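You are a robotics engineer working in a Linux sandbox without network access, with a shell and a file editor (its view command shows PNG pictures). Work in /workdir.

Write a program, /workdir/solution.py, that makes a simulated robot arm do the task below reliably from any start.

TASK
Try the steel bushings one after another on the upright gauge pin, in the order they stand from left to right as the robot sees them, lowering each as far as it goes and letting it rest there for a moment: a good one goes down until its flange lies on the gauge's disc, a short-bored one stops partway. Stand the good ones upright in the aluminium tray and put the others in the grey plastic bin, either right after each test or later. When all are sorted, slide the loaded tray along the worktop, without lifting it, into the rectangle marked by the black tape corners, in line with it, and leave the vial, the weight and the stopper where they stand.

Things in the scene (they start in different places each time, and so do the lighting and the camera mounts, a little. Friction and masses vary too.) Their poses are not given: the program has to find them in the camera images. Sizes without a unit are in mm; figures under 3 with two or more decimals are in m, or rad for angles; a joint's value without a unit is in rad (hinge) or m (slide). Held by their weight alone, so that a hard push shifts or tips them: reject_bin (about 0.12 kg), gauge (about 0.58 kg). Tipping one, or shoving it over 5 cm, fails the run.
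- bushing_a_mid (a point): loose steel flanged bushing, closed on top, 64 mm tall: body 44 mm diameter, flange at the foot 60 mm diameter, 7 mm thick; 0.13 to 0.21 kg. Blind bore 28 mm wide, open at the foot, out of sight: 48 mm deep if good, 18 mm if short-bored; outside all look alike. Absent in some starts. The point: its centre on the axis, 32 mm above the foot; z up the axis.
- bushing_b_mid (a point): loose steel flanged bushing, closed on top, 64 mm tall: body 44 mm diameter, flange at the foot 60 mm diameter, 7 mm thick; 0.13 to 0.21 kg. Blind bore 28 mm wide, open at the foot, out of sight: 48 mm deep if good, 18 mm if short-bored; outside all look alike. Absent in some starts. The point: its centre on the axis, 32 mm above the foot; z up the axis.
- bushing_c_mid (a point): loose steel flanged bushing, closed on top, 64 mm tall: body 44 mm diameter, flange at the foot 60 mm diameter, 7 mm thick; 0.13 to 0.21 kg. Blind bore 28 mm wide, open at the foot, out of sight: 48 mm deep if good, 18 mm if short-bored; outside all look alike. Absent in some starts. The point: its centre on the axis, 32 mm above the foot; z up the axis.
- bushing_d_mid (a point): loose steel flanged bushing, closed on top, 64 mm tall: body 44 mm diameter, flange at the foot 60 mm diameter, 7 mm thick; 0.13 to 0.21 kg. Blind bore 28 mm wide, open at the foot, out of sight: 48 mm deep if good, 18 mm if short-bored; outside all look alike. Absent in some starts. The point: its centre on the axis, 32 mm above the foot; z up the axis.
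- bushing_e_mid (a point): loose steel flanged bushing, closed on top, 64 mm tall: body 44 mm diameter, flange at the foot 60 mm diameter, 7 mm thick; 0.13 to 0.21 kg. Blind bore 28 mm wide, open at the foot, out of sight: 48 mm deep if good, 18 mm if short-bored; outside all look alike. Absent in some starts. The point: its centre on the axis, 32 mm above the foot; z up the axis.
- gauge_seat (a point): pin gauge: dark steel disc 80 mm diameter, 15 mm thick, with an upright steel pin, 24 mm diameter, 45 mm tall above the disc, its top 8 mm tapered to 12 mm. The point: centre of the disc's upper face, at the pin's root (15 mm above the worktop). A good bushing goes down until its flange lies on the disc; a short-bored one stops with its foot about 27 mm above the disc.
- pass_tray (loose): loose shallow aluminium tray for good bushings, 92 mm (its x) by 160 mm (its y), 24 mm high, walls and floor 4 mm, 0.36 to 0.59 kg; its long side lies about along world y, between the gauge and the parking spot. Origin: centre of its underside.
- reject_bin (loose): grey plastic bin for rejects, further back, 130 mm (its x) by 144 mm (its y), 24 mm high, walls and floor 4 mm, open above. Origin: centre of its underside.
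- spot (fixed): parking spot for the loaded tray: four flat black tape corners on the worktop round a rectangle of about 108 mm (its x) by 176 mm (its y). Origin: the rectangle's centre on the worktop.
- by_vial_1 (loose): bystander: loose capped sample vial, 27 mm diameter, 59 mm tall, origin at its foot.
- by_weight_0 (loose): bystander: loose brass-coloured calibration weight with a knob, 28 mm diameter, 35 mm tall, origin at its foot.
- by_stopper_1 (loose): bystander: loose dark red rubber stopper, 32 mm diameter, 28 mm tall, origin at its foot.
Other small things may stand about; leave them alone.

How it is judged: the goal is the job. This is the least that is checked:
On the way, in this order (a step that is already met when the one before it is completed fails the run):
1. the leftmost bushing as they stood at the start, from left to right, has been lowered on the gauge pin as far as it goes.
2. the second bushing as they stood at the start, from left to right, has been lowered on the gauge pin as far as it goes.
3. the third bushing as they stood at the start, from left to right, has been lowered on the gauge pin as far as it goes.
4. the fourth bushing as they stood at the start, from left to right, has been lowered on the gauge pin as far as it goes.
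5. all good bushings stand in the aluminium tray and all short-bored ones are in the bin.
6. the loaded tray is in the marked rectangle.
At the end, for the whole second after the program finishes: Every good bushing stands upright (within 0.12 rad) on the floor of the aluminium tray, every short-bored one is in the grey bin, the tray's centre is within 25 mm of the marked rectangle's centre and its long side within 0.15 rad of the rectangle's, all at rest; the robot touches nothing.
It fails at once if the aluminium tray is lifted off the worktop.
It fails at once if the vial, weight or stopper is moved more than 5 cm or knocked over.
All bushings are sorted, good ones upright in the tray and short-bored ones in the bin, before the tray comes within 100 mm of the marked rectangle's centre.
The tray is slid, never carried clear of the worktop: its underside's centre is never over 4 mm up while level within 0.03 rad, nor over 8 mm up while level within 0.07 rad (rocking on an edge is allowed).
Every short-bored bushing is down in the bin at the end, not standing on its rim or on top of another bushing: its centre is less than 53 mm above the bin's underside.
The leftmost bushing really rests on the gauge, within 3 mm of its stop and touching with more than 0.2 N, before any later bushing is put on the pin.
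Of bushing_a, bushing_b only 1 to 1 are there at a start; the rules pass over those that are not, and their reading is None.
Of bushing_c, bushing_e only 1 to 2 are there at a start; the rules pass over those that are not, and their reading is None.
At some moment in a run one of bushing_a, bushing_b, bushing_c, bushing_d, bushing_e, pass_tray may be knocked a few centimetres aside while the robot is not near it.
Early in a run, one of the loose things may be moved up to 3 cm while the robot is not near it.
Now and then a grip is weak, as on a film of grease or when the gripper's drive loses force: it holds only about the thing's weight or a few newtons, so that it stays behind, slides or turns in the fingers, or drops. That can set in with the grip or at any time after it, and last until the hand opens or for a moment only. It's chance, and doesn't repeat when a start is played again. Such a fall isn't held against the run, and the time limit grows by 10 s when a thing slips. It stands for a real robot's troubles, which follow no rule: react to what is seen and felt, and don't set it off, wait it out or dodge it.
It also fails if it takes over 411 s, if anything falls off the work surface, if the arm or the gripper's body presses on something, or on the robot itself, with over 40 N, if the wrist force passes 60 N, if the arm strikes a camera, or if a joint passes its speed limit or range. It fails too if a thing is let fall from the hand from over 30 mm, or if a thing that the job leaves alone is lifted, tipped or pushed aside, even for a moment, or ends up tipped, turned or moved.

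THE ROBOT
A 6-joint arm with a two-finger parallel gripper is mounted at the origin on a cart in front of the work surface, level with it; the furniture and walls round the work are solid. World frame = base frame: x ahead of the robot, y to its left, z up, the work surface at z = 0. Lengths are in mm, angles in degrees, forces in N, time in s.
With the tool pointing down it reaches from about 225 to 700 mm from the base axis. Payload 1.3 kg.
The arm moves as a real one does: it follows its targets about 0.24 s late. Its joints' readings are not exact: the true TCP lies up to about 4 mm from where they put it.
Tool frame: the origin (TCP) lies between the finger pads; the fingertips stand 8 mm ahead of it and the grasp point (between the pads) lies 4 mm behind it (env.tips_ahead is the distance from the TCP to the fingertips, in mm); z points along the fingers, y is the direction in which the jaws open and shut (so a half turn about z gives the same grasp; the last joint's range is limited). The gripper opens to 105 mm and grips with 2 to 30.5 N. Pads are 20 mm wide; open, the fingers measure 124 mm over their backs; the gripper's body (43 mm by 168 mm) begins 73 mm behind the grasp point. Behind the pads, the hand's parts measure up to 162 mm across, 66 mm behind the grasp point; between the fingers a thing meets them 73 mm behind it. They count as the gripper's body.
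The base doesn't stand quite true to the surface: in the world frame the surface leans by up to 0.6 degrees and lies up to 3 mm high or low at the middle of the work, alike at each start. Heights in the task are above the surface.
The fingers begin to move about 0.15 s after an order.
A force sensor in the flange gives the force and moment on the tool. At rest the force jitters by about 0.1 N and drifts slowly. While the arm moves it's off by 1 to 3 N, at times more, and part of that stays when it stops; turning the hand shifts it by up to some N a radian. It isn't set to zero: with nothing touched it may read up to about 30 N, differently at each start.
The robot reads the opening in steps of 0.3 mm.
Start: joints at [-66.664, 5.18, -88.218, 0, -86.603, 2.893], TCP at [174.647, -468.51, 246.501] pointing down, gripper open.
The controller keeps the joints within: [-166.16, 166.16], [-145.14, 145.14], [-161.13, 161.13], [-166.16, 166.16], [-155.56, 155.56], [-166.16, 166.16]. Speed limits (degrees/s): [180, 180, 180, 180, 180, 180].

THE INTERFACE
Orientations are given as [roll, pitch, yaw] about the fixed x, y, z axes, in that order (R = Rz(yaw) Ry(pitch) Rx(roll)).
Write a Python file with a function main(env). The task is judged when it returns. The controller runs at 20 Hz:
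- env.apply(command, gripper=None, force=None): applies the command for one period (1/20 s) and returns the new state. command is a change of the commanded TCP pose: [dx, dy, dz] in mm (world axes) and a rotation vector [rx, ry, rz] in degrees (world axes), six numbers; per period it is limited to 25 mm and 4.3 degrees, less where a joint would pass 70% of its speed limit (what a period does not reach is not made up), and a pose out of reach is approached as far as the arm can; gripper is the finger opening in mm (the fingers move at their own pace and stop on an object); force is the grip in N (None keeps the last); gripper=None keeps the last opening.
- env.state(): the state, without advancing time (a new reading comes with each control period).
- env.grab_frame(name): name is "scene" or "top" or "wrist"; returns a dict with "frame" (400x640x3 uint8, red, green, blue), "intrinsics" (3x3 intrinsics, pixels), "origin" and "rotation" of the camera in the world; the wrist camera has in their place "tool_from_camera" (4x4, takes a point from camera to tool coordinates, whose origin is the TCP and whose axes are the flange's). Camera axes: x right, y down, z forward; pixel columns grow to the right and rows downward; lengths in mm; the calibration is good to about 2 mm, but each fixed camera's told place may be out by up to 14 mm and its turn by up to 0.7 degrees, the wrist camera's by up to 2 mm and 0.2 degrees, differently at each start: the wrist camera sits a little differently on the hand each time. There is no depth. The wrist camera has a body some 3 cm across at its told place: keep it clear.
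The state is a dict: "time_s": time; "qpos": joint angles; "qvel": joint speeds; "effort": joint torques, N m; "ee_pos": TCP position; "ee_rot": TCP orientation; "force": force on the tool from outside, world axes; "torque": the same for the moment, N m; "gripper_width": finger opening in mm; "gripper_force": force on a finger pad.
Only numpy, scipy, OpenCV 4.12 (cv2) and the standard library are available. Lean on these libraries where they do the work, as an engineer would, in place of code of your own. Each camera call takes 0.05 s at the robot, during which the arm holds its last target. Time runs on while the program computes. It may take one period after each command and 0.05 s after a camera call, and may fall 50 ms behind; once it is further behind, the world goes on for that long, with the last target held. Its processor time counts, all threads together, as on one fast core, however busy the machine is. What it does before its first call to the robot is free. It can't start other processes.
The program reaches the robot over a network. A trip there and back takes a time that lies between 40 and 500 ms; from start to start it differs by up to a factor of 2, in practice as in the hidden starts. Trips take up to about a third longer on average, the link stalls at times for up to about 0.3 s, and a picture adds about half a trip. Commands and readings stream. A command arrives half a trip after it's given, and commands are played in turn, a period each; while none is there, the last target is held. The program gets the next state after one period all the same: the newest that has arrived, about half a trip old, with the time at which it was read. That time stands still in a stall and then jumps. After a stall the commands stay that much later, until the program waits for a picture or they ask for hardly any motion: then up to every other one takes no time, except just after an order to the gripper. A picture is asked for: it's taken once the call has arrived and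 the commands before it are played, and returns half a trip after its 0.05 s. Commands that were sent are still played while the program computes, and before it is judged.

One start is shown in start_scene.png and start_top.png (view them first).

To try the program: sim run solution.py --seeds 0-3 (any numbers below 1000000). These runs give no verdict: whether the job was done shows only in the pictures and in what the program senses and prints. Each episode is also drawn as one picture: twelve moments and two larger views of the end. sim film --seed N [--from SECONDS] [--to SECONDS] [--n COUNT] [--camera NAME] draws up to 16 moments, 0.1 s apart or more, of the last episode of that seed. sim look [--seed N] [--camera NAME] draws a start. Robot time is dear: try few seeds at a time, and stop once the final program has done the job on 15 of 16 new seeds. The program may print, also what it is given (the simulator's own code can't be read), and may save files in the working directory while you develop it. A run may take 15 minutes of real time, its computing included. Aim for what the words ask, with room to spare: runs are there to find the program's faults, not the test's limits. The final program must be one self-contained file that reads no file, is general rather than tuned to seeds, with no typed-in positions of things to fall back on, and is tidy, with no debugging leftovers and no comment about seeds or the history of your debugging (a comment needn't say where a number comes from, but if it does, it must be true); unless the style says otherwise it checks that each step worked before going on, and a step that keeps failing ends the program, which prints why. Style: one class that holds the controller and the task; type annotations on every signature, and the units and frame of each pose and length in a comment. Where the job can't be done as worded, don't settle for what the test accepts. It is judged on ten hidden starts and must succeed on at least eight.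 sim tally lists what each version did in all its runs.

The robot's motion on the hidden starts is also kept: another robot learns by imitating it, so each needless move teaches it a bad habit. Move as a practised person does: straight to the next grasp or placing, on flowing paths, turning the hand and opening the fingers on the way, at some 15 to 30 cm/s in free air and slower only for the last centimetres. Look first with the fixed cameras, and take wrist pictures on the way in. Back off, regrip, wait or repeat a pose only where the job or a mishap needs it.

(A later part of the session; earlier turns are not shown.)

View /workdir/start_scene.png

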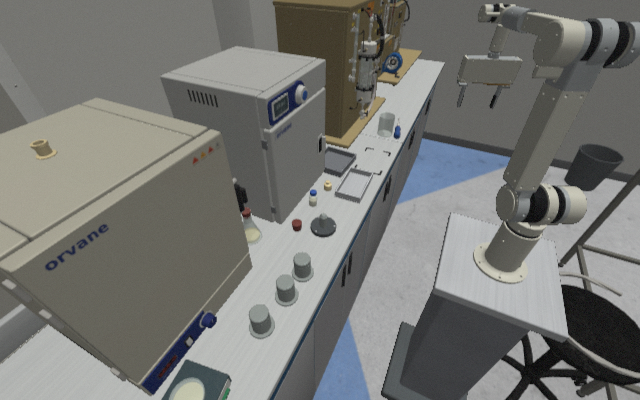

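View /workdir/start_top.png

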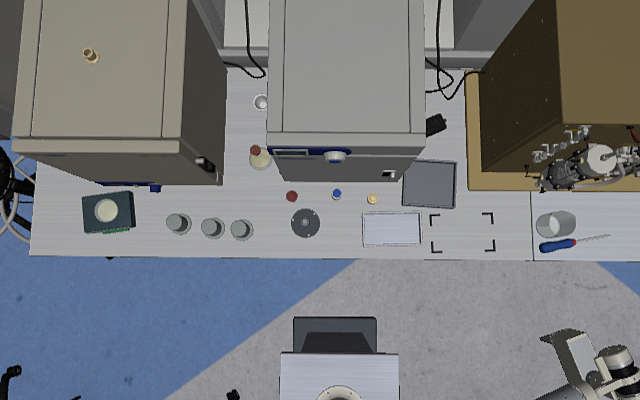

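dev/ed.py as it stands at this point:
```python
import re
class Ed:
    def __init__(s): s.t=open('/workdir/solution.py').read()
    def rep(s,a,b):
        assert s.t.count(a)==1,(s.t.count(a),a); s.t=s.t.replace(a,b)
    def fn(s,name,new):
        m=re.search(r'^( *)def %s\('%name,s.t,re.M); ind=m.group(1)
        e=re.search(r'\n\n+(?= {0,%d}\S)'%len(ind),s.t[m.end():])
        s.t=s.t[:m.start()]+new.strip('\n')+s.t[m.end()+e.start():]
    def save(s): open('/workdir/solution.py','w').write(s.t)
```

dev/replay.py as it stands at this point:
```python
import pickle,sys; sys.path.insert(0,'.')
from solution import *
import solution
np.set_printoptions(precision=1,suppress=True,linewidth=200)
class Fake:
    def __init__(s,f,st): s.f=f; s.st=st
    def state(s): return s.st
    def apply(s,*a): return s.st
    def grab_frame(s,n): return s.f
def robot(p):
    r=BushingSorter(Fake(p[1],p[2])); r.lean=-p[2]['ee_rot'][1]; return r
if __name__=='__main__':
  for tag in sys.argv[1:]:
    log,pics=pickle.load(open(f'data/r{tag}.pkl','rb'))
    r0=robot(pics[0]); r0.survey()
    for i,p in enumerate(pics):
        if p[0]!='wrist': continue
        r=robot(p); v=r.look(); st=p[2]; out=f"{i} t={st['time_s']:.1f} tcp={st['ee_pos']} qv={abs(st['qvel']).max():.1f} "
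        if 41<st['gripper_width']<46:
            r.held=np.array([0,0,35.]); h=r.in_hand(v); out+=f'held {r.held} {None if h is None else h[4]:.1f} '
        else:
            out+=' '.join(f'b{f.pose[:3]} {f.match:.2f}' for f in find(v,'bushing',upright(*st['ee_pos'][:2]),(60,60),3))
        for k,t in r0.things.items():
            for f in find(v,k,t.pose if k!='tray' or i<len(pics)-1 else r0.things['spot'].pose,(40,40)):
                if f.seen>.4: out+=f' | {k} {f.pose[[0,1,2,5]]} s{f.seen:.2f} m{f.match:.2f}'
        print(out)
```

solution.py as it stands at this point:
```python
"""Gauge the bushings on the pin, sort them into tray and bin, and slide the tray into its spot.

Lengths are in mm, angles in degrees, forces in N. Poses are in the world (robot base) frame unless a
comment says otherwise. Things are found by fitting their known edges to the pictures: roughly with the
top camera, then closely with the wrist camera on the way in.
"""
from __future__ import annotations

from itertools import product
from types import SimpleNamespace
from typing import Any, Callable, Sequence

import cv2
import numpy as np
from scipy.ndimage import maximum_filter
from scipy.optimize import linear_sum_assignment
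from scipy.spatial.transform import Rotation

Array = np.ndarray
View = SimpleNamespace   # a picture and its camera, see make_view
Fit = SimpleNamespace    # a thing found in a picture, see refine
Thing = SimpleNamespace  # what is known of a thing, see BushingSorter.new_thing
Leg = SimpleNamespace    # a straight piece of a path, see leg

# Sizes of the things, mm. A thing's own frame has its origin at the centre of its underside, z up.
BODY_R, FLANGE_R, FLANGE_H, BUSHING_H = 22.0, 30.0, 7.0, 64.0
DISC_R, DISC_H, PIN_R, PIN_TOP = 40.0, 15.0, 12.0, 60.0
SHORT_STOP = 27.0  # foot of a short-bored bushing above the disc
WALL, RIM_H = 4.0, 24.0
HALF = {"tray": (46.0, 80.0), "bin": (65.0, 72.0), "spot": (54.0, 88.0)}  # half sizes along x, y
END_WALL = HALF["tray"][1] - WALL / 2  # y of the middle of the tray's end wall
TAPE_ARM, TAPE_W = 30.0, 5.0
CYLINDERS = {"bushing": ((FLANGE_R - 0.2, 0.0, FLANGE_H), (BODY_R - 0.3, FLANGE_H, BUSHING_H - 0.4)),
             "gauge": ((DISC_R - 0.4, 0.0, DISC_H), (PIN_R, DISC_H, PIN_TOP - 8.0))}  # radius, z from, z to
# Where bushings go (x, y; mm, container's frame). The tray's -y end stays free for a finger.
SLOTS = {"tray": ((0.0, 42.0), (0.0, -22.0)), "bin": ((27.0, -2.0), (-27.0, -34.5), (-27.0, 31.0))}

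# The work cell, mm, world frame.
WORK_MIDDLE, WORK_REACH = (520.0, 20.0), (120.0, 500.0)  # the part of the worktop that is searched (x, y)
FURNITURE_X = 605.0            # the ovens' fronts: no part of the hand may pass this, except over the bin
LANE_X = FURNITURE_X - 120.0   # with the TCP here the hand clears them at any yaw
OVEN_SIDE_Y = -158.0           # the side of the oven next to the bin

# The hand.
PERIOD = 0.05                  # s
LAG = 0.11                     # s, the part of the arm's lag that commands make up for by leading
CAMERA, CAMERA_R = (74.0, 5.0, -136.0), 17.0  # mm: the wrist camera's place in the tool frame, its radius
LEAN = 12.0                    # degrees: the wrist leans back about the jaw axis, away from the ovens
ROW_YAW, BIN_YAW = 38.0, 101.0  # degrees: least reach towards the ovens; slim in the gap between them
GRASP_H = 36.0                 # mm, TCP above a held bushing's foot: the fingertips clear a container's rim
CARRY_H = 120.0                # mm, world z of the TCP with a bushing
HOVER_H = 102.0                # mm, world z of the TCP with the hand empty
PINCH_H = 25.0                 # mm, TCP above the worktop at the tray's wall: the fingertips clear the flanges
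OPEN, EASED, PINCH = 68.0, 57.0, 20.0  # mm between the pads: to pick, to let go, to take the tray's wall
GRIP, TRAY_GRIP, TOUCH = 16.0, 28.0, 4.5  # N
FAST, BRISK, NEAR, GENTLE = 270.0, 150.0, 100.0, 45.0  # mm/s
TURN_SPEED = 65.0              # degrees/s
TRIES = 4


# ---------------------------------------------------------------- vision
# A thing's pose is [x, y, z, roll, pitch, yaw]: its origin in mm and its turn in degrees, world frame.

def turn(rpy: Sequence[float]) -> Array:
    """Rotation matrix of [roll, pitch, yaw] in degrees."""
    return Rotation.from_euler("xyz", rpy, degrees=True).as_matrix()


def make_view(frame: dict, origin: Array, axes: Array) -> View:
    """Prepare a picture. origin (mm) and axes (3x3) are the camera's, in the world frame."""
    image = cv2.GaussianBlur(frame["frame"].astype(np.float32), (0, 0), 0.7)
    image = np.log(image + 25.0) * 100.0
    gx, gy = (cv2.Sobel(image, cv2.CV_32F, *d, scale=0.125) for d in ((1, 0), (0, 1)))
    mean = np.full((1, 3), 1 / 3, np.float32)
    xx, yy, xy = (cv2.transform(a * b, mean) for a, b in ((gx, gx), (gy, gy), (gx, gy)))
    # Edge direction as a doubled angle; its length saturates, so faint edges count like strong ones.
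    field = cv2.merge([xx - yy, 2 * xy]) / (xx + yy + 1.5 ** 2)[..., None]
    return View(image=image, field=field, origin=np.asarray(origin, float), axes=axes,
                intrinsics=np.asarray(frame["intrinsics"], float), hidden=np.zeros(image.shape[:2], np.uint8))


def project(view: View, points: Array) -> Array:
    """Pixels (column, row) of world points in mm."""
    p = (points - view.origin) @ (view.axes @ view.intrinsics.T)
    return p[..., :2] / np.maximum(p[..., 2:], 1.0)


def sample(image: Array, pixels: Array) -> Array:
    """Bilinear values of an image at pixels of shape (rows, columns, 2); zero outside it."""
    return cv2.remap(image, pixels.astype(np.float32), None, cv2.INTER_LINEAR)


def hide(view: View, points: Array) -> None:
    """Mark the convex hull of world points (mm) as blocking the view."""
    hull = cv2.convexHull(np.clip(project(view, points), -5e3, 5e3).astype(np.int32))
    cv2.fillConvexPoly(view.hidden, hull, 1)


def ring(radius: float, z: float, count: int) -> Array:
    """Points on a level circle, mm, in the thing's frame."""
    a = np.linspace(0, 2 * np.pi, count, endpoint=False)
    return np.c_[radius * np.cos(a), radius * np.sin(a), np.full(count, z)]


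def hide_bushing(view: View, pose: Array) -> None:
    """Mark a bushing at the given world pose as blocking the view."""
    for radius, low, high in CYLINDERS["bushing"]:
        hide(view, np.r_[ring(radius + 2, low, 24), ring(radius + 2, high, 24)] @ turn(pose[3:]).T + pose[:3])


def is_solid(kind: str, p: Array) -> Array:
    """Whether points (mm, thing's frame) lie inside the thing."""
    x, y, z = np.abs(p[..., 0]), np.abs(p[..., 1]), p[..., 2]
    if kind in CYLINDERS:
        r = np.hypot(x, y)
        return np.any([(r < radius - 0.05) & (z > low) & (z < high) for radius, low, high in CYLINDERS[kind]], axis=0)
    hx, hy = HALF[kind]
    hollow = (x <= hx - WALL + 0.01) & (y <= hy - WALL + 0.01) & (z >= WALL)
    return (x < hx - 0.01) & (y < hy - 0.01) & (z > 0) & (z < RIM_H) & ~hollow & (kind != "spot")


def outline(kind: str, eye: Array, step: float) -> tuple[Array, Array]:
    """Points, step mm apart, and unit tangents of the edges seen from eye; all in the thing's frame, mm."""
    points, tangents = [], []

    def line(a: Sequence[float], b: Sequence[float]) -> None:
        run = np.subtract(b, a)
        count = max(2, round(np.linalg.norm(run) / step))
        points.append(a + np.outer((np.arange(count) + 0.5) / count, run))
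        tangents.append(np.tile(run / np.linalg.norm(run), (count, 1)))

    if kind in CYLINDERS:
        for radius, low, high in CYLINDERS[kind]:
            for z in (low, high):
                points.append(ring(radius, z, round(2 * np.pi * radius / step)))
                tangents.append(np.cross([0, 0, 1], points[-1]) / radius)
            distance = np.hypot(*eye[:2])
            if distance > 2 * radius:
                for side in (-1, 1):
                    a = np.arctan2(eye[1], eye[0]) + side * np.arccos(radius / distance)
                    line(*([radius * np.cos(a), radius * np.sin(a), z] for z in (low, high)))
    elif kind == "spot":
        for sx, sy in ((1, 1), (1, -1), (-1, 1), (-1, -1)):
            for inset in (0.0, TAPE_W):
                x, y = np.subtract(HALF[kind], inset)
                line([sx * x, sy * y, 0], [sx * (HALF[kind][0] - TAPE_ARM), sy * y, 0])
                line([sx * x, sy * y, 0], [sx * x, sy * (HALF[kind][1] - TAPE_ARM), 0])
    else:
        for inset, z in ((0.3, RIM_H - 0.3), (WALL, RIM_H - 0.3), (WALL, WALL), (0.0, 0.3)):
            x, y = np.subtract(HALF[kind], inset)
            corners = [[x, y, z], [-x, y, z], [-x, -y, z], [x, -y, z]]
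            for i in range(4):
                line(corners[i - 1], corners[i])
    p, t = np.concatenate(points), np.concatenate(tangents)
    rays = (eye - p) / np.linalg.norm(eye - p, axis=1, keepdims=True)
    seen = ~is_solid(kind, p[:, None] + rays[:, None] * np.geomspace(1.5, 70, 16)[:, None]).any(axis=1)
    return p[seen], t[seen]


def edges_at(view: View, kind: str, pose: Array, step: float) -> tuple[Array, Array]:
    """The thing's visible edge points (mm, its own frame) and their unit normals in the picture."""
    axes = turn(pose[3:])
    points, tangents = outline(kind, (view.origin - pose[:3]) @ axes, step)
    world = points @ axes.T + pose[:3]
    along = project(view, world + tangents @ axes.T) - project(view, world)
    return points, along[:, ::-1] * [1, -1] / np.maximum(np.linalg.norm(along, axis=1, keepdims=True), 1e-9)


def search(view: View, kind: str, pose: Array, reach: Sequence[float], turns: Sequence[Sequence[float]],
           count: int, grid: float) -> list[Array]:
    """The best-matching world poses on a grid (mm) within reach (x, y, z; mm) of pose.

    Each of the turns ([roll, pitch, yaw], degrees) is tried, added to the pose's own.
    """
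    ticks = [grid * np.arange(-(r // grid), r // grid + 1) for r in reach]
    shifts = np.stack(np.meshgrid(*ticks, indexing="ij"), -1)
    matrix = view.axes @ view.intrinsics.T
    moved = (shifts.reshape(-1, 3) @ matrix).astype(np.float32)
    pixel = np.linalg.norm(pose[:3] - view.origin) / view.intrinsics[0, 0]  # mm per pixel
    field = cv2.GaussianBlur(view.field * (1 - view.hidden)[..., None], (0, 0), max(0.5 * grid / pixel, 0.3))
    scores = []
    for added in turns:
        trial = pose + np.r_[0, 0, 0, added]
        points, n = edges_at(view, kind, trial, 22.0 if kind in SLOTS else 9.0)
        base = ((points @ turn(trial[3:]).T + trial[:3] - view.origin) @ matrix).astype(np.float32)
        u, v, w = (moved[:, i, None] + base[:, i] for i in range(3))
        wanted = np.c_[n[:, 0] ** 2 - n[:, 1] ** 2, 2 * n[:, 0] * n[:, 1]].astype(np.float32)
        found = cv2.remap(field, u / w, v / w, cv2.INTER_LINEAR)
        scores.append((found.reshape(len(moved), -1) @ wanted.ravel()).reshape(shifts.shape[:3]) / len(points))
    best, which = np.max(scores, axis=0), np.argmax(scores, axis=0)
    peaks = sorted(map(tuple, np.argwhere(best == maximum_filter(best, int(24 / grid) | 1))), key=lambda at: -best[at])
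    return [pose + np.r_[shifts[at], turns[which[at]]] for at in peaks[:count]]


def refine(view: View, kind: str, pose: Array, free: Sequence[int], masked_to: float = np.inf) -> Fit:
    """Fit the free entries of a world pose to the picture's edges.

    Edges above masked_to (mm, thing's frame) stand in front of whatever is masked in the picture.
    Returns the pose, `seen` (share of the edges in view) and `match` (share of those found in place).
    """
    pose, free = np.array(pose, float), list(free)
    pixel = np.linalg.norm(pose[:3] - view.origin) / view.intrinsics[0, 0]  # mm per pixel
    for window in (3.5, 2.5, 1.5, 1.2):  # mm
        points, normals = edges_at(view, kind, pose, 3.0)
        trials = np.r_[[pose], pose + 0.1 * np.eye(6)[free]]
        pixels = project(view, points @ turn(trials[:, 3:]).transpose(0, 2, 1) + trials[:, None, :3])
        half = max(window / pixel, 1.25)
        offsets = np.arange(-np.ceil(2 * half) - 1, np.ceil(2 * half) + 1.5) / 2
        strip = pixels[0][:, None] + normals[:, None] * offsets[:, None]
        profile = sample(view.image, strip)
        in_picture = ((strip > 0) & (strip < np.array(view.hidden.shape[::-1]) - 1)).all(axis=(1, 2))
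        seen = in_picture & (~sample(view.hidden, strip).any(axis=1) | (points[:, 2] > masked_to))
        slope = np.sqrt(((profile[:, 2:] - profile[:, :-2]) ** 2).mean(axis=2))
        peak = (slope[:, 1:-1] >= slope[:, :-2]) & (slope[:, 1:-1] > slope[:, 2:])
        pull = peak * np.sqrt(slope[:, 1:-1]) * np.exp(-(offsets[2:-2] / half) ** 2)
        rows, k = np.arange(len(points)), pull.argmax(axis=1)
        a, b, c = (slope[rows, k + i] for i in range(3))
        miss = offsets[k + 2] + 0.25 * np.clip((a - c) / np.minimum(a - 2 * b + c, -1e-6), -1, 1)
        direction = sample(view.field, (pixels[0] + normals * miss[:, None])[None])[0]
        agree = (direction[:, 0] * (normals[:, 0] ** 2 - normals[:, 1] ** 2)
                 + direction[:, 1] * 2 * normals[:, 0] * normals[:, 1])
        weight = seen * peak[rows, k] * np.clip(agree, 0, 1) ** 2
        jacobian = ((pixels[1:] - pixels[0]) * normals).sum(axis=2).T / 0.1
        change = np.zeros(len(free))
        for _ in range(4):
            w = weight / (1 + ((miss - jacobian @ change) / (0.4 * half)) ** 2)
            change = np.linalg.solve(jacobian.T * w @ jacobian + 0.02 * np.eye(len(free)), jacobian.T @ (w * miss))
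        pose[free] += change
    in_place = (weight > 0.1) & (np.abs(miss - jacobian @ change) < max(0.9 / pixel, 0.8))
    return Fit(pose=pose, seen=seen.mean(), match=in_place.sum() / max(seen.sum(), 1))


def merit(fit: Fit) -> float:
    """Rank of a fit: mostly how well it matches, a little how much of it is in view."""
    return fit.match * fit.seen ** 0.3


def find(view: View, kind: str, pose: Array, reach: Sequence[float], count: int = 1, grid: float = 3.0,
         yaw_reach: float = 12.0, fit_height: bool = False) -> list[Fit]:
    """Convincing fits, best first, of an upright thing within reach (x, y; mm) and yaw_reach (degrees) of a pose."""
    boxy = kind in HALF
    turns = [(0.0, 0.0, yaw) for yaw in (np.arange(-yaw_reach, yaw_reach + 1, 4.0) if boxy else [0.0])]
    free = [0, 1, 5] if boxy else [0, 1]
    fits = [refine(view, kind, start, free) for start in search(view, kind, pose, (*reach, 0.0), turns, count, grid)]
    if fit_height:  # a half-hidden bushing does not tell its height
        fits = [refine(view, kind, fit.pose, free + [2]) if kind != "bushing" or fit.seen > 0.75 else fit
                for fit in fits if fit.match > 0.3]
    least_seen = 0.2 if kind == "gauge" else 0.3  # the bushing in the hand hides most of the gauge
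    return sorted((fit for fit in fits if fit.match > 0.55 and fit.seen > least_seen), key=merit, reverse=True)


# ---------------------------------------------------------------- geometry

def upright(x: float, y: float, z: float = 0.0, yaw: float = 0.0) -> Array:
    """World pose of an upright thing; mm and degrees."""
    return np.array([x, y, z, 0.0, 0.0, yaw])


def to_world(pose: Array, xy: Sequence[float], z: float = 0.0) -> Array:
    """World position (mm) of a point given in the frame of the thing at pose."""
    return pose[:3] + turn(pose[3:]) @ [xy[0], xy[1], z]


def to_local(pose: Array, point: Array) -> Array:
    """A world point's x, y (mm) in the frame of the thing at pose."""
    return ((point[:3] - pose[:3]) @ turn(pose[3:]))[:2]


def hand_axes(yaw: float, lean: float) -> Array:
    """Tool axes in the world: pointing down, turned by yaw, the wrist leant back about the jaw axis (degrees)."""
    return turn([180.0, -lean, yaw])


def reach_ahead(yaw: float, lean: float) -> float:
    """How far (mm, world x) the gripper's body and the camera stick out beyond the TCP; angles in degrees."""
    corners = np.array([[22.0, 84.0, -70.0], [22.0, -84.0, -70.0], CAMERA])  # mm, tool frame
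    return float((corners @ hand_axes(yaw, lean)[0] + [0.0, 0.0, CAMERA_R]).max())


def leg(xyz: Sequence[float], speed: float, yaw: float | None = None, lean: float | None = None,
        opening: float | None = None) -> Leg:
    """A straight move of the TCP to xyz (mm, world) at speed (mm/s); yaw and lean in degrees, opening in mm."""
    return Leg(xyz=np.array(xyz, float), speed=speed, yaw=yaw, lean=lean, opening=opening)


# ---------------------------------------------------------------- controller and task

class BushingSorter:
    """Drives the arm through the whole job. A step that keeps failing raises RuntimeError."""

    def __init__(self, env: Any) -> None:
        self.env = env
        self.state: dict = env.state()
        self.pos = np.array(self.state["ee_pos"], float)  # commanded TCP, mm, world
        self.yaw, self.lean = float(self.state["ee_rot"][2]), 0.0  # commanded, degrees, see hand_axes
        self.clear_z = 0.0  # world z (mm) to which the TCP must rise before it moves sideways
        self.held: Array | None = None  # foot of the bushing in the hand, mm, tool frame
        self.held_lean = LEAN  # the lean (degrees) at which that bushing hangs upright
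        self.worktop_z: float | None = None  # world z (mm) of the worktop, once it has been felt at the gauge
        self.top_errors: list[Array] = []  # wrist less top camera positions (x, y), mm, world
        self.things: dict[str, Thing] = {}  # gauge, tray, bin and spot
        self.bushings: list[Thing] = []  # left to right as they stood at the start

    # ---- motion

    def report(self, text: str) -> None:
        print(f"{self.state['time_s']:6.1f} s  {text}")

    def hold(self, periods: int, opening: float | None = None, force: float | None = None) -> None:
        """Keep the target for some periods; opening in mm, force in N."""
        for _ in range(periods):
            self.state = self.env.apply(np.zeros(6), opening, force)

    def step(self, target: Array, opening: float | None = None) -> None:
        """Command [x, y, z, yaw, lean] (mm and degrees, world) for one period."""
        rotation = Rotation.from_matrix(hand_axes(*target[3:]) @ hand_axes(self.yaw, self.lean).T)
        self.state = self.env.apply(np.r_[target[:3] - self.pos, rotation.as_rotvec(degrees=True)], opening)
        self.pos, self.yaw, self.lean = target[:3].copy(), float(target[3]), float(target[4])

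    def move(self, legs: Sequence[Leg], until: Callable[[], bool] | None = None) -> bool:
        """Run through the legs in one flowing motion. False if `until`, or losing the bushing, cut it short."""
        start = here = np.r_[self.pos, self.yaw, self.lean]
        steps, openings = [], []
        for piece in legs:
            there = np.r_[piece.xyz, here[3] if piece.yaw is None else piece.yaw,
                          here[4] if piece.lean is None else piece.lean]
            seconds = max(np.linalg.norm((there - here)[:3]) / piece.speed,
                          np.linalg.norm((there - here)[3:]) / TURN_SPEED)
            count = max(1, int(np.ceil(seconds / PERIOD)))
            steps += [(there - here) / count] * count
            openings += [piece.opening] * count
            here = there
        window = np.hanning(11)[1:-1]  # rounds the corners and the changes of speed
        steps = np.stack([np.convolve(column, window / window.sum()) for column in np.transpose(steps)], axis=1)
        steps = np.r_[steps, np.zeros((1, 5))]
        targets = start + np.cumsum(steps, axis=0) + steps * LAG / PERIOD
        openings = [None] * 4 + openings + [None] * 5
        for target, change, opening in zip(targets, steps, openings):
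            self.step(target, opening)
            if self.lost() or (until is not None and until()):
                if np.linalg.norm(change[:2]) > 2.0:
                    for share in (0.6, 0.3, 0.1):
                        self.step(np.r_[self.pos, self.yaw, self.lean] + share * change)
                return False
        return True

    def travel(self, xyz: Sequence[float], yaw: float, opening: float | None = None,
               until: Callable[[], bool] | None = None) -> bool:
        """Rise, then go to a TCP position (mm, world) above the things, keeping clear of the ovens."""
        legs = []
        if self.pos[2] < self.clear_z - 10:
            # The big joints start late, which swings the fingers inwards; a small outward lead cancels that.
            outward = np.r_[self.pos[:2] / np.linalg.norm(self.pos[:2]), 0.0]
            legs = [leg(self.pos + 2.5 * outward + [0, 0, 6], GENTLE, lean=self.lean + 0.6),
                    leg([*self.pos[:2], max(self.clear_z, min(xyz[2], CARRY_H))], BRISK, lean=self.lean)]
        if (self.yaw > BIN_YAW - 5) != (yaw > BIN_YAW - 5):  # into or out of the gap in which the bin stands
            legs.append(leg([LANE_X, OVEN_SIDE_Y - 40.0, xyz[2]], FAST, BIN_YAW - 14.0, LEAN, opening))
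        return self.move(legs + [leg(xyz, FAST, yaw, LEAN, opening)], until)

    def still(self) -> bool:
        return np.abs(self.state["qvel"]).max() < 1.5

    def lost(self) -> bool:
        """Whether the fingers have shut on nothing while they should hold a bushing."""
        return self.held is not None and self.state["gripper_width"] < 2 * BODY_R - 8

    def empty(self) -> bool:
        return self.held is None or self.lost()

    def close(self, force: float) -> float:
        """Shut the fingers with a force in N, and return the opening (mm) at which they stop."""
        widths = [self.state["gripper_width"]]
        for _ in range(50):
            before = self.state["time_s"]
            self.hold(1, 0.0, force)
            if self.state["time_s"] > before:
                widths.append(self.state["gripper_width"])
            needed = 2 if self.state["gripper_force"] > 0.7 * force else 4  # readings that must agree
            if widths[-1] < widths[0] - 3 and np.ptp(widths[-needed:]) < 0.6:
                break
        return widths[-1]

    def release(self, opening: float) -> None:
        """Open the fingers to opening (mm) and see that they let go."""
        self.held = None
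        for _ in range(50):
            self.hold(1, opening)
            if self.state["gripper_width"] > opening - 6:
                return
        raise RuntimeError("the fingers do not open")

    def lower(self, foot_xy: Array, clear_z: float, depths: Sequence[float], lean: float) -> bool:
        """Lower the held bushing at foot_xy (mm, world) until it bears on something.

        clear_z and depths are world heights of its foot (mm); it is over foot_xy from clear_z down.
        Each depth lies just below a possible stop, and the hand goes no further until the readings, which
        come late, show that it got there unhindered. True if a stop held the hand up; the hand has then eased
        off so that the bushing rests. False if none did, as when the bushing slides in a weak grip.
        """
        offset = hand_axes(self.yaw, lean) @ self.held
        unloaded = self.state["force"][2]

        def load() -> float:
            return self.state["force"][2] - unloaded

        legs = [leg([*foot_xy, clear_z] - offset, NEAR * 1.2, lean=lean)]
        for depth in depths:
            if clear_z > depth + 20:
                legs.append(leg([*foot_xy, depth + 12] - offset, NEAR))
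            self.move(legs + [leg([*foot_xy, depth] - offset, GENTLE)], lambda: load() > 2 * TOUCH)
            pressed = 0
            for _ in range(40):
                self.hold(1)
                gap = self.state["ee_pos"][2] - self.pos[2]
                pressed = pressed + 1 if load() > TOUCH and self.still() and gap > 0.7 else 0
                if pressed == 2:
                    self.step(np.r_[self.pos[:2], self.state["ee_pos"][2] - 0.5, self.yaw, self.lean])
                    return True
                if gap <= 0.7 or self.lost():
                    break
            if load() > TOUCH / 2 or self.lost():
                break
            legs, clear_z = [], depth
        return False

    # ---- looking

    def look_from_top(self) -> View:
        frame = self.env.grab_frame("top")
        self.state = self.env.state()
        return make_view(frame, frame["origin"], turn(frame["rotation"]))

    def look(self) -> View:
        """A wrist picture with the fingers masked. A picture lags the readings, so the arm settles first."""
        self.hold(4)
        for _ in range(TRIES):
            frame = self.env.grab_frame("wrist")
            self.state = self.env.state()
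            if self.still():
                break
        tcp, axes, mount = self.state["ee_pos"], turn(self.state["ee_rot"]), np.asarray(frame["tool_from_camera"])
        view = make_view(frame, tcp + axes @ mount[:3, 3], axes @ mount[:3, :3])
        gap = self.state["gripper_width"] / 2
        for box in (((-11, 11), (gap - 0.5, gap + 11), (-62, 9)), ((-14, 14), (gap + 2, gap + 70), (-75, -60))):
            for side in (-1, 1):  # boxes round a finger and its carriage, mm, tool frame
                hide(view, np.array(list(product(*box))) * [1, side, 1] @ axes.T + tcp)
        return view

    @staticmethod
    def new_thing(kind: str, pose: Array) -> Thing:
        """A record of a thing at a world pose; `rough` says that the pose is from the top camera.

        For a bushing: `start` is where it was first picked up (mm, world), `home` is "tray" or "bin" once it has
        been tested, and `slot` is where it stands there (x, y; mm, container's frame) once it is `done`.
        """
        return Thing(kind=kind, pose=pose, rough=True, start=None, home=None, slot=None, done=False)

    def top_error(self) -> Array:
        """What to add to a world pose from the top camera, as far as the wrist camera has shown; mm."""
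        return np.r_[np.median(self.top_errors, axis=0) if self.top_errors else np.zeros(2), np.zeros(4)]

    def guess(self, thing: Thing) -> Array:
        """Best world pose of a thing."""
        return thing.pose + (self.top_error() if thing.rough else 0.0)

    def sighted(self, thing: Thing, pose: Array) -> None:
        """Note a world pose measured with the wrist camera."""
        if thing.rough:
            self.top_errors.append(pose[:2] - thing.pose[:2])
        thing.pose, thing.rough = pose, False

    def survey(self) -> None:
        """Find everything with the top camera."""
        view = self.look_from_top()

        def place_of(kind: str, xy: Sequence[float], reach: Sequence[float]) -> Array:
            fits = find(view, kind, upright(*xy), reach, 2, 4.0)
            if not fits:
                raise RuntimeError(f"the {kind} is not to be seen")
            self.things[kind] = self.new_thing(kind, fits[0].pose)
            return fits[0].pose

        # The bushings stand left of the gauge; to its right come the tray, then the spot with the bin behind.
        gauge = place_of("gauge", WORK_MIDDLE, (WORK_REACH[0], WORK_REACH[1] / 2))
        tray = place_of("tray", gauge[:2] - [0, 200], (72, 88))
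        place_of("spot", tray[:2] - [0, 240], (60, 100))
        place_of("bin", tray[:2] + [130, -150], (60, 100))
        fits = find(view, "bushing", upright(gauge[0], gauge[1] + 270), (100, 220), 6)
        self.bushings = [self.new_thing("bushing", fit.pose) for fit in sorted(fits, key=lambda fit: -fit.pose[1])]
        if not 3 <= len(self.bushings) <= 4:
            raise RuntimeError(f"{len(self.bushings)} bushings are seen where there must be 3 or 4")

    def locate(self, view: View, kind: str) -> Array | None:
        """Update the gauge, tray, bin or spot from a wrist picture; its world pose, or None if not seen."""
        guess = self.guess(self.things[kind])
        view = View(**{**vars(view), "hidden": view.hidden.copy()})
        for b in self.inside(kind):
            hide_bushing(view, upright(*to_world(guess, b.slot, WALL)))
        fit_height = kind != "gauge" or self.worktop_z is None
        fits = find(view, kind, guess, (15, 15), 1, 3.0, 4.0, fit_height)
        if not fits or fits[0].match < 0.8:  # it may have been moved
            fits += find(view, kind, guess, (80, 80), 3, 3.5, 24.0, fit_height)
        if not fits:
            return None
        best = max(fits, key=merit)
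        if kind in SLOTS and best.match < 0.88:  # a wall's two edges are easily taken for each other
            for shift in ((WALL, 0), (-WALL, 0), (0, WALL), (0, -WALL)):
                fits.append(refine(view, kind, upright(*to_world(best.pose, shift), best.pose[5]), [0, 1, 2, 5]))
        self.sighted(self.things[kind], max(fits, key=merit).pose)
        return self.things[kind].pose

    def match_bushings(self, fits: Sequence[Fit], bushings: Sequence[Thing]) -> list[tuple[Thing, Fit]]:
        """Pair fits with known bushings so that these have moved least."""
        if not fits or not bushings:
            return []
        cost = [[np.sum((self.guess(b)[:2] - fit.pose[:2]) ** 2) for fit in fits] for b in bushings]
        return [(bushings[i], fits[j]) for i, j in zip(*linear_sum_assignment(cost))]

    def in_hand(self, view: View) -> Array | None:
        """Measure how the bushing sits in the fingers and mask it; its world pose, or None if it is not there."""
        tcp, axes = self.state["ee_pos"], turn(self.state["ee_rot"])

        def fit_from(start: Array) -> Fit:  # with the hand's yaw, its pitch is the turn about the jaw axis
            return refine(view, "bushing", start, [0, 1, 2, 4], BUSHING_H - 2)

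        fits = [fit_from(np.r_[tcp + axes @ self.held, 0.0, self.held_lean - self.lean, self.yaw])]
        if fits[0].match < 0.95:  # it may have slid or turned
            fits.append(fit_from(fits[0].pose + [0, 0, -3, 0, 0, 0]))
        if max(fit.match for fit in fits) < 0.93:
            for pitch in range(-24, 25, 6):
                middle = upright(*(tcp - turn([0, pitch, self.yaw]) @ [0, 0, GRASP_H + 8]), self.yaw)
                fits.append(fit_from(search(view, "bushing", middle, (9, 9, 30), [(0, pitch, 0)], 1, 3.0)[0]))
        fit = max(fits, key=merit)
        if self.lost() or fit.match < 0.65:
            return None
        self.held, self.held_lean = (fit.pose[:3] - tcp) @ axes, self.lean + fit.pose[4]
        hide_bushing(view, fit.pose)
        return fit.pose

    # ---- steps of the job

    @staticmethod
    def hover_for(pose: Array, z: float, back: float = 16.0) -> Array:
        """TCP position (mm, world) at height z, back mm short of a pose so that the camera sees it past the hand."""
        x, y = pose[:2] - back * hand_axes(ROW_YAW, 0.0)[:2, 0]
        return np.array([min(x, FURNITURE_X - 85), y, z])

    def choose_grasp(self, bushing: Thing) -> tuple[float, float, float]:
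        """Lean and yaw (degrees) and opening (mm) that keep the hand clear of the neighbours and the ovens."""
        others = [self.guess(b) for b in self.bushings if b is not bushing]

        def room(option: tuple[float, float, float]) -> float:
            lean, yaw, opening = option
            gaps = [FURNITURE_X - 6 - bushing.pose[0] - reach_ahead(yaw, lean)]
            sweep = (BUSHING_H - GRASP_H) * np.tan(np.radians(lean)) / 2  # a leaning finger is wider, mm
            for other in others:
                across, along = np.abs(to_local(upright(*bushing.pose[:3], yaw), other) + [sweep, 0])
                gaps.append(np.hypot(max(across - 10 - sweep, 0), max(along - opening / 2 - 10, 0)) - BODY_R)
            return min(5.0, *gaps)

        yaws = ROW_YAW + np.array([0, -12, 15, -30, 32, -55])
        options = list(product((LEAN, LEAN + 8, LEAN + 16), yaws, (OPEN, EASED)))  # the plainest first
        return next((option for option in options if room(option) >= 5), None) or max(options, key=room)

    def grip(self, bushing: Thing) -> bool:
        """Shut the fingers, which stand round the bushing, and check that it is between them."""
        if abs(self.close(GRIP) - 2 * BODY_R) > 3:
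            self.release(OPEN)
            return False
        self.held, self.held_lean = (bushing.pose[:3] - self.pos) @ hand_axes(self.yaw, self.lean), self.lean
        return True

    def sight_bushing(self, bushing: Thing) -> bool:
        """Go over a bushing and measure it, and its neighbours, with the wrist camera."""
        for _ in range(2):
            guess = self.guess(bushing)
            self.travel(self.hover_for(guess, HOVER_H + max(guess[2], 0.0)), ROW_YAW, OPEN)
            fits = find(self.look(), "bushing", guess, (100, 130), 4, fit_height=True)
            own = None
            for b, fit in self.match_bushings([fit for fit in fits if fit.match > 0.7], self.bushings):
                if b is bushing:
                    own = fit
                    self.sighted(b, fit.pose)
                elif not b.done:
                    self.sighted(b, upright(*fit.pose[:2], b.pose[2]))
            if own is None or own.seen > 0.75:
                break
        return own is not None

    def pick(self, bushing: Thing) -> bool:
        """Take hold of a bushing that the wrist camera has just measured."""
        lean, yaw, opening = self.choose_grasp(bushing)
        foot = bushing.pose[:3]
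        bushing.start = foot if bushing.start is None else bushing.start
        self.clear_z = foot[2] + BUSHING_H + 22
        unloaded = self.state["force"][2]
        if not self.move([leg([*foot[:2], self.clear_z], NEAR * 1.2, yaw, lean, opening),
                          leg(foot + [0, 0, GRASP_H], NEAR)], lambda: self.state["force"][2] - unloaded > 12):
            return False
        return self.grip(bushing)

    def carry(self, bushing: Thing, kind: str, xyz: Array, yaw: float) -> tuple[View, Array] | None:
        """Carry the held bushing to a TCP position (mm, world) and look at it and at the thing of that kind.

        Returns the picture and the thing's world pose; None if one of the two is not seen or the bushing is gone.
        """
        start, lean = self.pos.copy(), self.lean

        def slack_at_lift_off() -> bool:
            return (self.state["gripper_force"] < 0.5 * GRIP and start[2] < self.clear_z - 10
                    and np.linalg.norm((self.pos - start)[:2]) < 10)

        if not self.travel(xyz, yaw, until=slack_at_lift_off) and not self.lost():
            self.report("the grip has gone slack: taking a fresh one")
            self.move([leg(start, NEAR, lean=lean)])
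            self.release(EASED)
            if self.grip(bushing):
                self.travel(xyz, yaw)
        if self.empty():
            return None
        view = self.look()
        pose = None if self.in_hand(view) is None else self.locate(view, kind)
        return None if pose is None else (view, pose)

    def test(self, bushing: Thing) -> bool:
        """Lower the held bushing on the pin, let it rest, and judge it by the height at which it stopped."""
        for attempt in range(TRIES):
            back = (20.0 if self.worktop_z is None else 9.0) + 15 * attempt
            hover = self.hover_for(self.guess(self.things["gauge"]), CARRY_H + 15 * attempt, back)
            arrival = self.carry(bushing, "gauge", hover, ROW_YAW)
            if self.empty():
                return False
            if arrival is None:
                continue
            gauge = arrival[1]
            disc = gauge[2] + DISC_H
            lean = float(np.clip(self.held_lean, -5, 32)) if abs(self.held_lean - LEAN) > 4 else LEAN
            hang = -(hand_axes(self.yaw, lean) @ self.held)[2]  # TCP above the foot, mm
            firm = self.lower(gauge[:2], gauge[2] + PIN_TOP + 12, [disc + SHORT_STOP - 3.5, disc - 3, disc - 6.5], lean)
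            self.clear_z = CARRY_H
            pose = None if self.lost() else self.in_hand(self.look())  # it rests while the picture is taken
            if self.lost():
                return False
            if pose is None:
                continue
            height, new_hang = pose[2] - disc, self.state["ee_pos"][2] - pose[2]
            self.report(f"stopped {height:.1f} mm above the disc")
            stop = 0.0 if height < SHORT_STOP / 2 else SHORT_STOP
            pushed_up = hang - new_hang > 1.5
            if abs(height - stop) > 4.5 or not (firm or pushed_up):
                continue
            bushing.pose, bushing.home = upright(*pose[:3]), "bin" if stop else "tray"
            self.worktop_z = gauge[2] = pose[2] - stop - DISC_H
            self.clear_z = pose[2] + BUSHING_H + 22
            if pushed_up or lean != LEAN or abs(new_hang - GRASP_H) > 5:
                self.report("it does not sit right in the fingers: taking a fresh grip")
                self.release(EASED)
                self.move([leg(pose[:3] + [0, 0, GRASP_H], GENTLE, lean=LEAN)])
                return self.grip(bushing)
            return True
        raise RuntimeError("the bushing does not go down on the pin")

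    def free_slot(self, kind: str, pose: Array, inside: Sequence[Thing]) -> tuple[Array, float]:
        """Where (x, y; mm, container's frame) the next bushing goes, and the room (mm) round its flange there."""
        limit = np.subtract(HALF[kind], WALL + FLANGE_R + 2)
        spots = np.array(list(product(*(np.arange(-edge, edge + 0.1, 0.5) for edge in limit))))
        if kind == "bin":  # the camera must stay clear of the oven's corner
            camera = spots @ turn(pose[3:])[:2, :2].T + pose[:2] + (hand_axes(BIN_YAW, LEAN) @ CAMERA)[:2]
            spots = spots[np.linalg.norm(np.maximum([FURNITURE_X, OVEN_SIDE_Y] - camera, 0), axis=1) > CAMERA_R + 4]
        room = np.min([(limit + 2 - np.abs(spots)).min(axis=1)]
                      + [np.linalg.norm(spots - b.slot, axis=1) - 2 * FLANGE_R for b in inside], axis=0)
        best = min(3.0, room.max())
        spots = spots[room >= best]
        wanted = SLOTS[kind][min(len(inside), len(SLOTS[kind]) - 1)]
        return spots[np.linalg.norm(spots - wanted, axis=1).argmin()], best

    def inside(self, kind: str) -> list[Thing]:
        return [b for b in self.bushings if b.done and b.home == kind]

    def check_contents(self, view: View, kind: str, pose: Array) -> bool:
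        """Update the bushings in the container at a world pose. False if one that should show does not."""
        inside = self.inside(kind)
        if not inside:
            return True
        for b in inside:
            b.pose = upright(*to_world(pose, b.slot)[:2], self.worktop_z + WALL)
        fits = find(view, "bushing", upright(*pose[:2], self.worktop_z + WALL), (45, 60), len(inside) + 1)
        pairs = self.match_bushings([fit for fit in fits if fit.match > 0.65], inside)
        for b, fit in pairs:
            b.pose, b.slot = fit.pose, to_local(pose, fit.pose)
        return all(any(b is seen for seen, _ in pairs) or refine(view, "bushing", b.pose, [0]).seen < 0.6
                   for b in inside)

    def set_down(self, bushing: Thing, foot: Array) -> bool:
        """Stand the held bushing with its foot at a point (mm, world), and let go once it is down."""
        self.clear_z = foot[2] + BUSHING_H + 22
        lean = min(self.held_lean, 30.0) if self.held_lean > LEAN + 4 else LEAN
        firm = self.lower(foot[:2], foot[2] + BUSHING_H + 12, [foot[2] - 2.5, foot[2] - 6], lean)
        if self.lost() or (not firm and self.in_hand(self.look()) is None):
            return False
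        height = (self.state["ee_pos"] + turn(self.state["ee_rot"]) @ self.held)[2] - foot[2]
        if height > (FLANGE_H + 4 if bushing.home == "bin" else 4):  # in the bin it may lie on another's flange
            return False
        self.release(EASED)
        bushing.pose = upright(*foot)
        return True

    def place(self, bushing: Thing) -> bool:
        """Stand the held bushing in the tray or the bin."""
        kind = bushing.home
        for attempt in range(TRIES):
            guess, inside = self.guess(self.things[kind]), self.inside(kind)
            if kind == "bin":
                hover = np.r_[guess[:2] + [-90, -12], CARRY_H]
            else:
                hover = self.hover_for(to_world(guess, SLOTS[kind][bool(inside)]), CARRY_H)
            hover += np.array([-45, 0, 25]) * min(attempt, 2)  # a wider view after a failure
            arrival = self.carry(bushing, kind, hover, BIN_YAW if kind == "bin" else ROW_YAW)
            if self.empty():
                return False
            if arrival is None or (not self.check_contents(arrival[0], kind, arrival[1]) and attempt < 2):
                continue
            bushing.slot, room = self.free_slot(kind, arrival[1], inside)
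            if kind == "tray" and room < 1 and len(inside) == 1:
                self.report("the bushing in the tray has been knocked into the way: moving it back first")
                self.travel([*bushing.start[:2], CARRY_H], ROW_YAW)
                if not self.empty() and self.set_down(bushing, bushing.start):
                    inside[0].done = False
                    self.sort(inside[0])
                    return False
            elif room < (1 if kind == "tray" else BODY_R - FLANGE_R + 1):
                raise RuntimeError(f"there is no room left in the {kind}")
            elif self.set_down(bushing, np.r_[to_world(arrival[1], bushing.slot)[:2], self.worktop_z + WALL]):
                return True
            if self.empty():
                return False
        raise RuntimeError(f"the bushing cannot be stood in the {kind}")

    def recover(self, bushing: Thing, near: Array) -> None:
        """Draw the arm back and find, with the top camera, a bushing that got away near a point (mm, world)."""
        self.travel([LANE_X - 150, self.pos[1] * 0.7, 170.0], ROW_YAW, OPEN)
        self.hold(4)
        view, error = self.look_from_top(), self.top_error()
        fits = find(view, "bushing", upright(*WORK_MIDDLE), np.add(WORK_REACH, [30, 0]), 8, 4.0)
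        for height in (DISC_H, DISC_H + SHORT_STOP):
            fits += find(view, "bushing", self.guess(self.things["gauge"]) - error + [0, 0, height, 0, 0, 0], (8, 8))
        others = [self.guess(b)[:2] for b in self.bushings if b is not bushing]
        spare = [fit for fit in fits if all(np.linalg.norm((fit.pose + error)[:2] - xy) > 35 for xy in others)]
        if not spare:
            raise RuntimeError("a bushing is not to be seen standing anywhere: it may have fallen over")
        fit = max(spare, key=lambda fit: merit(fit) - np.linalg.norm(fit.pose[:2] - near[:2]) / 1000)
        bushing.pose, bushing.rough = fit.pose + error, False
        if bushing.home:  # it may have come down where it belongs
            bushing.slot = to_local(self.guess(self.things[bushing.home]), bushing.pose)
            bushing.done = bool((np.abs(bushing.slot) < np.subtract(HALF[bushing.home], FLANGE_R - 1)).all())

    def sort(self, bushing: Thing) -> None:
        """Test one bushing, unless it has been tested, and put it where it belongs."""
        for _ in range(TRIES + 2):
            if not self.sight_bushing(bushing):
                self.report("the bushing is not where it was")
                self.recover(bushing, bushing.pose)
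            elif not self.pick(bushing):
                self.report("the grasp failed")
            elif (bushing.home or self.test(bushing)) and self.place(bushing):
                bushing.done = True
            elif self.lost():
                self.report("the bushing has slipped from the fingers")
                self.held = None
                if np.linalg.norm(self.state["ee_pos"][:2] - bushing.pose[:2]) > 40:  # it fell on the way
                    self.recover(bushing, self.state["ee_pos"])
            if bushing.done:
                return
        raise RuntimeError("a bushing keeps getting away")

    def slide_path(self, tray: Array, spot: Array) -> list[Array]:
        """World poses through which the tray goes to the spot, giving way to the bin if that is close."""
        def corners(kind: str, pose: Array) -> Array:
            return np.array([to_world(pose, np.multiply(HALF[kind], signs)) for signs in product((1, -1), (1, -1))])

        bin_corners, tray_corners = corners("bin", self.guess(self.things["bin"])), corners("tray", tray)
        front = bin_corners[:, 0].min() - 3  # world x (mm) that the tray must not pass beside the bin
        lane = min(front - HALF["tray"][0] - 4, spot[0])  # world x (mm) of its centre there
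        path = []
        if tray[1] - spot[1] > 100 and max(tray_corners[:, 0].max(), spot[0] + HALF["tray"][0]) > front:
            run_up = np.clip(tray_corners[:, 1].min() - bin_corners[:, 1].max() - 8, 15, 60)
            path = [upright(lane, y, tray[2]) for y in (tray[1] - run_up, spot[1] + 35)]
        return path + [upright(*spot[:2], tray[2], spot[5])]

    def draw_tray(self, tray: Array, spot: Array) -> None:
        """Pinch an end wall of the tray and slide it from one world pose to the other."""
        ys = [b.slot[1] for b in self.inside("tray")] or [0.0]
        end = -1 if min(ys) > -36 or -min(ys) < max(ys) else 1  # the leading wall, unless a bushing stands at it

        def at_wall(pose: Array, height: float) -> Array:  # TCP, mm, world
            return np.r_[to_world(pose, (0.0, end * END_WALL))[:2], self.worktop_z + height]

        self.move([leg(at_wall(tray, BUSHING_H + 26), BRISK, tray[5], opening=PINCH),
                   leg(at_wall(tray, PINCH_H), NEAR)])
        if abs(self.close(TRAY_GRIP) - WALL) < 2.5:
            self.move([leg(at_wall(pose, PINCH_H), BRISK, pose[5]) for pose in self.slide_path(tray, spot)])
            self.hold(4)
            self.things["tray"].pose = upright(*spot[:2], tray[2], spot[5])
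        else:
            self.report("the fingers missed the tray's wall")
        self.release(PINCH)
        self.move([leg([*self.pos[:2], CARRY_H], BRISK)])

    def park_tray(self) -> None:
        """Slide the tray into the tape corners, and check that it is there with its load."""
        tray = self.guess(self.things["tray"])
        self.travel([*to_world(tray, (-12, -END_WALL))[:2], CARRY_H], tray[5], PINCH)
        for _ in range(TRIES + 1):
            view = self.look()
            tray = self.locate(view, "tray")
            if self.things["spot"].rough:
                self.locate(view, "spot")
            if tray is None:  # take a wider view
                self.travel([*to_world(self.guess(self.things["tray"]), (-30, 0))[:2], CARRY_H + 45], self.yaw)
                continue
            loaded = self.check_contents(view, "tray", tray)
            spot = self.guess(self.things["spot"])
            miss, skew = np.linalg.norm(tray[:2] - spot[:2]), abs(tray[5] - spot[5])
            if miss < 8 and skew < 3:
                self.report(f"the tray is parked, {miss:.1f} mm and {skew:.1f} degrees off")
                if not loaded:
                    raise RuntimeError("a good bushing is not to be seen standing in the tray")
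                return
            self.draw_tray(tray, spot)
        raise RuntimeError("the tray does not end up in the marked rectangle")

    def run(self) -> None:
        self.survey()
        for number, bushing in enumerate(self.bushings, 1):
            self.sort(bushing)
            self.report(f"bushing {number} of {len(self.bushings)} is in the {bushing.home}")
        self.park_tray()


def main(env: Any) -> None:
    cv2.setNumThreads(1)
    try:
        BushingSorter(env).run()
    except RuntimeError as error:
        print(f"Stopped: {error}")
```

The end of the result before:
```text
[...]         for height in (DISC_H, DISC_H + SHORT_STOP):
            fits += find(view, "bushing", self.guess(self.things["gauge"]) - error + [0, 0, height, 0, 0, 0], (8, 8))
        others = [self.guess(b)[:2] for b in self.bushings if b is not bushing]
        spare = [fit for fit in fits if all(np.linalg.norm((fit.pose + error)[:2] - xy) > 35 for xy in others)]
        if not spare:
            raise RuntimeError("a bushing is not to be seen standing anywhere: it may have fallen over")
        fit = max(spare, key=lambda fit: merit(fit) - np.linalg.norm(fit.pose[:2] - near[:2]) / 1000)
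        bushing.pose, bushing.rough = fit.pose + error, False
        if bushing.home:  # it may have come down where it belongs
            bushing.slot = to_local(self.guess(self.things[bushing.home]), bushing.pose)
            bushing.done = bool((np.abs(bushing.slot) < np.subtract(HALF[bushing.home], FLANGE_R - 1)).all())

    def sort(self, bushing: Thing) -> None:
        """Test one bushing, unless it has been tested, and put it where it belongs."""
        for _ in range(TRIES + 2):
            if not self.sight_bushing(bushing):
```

```bash
cd /workdir; cat > dev/p7.py <<'E'
from ed import Ed
e=Ed()
e.rep("OVEN_SIDE_Y = -158.0           # the side of the oven next to the bin","OVEN_CORNER = (615.0, -158.0)  # x, y of the front corner of the oven next to the bin")
e.rep("OVEN_SIDE_Y - 40.0","OVEN_CORNER[1] - 40.0")
e.rep('''            spots = spots[np.linalg.norm(np.maximum([FURNITURE_X, OVEN_SIDE_Y] - camera, 0), axis=1) > CAMERA_R + 4]
''','''            gap = OVEN_CORNER - camera
            spots = spots[(gap[:, 1] > 0) & (np.linalg.norm(np.maximum(gap, 0), axis=1) > CAMERA_R + 4)]
''')
e.rep("the camera must stay clear of the oven's corner","the camera must stay beside the oven and clear of its corner")
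e.rep('''    def still(self) -> bool:
''','''    def still(self) -> bool:
        """Whether every joint turns at less than 1.5 degrees/s."""
''')
e.rep('''    def empty(self) -> bool:
''','''    def empty(self) -> bool:
        """Whether there is no bushing in the hand."""
''')
e.rep('''    def inside(self, kind: str) -> list[Thing]:
''','''    def inside(self, kind: str) -> list[Thing]:
        """The bushings that have been put in a container."""
''')
e.rep('''    def look_from_top(self) -> View:
''','''    def look_from_top(self) -> View:
        """A picture from the top camera."""
''')
e.rep("        def load() -> float:\n","        def load() -> float:  # N, upwards\n")
e.rep("        def room(option: tuple[float, float, float]) -> float:\n","        def room(option: tuple[float, float, float]) -> float:  # least gap, mm\n")
e.rep("gap = self.state[\"ee_pos\"][2] - self.pos[2]","gap = self.state[\"ee_pos\"][2] - self.pos[2]  # mm above the target")
e.rep("            disc = gauge[2] + DISC_H\n","            disc = gauge[2] + DISC_H  # world z of the disc's face, mm\n")
e.rep("self.state[\"ee_pos\"][2] - pose[2]\n            self.report","self.state[\"ee_pos\"][2] - pose[2]  # mm\n            self.report")
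e.rep("        foot = bushing.pose[:3]\n","        foot = bushing.pose[:3]  # mm, world\n")
e.rep("        start, lean = self.pos.copy(), self.lean\n","        start, lean = self.pos.copy(), self.lean  # mm, world; degrees\n")
e.rep("@ self.held)[2] - foot[2]\n","@ self.held)[2] - foot[2]  # mm too high\n")
e.rep("        offset = hand_axes(self.yaw, lean) @ self.held\n","        offset = hand_axes(self.yaw, lean) @ self.held  # from the TCP to the foot, mm, world axes\n")
e.rep('''            if kind == "bin":
                hover =''','''            if kind == "bin":  # hover: TCP, mm, world
                hover =''')
e.rep("or [0.0]\n","or [0.0]  # mm, tray's frame\n")
e.rep("        def corners(kind: str, pose: Array) -> Array:\n","        def corners(kind: str, pose: Array) -> Array:  # mm, world\n")
e.rep("reach: Sequence[float]) -> Array:\n            fits","reach: Sequence[float]) -> Array:  # mm, world\n            fits")
e.save()
E
PYTHONPATH=dev python3 dev/p7.py; mkdir -p tops; cat > dev/grab2.py <<'E'
import pickle
def main(env):
    f=env.grab_frame('top'); s=env.state()
    pickle.dump(('top',f,s),open('/workdir/tops/%d.pkl'%int(abs(f['origin'][0]*1000+f['origin'][1]*77)),'wb'))
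E
sim run dev/grab2.py --seeds 100-139 | tail -1; cat > dev/d6.py <<'E'
import sys,glob,time; sys.path.insert(0,'dev')
from replay import *
cv2.setNumThreads(1)
ps=[pickle.load(open(f,'rb')) for f in sorted(glob.glob('tops/*'))]+[pickle.load(open(f,'rb'))[1][0] for f in glob.glob('data/r*')]
M={k:[] for k in ('gauge','tray','spot','bin','bushing','false')};X={k:[] for k in M}
for p in ps:
    r=robot(p);t=time.process_time()
    try: r.survey()
    except RuntimeError as e: print(e);continue
    t=time.process_time()-t;v=r.look_from_top()
    for th in list(r.things.values())+r.bushings: M[th.kind].append(refine(v,th.kind,th.pose,[0,1]).match);X[th.kind].append(th.pose[[0,1,5]])
    g=r.things['gauge'].pose
    fs=[refine(v,'bushing',s,[0,1]) for s in search(v,'bushing',upright(g[0],g[1]+270),(100,220,0),[(0,0,0)],6,3.)]
    M['false']+=[f.match for f in fs if all(np.linalg.norm(f.pose[:2]-b.pose[:2])>5 for b in r.bushings)]
np.set_printoptions(precision=2)
for k in M: print(k,np.sort(M[k])[[0,1,2,-2,-1]],(np.min(X[k],0),np.max(X[k],0)) if X[k] else '')
print(t,len(ps))
E
python3 dev/d6.py
```

```text
40 run
the bin is not to be seen
the tray is not to be seen
gauge [0.83 0.83 0.84 0.98 0.98] (array([463.38,  57.47,   0.  ]), array([528.57, 114.46,   0.  ]))
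tray [0.66 0.66 0.68 0.88 0.89] (array([ 455.68, -158.02,   -4.29]), array([497.94, -73.95,   4.34]))
spot [0.68 0.71 0.73 0.91 0.91] (array([ 454.28, -373.9 ,   -4.12]), array([ 507.17, -285.72,    4.9 ]))
bin [0.58 0.59 0.59 0.77 0.78] (array([ 587.48, -287.26,   -4.65]), array([ 631.44, -230.7 ,    4.37]))
bushing [0.56 0.62 0.64 0.89 0.94] (array([436.23, 163.1 ,   0.  ]), array([522.72, 461.02,   0.  ]))
false [0.08 0.08 0.09 0.37 0.47] 
0.734791720000004 57
```

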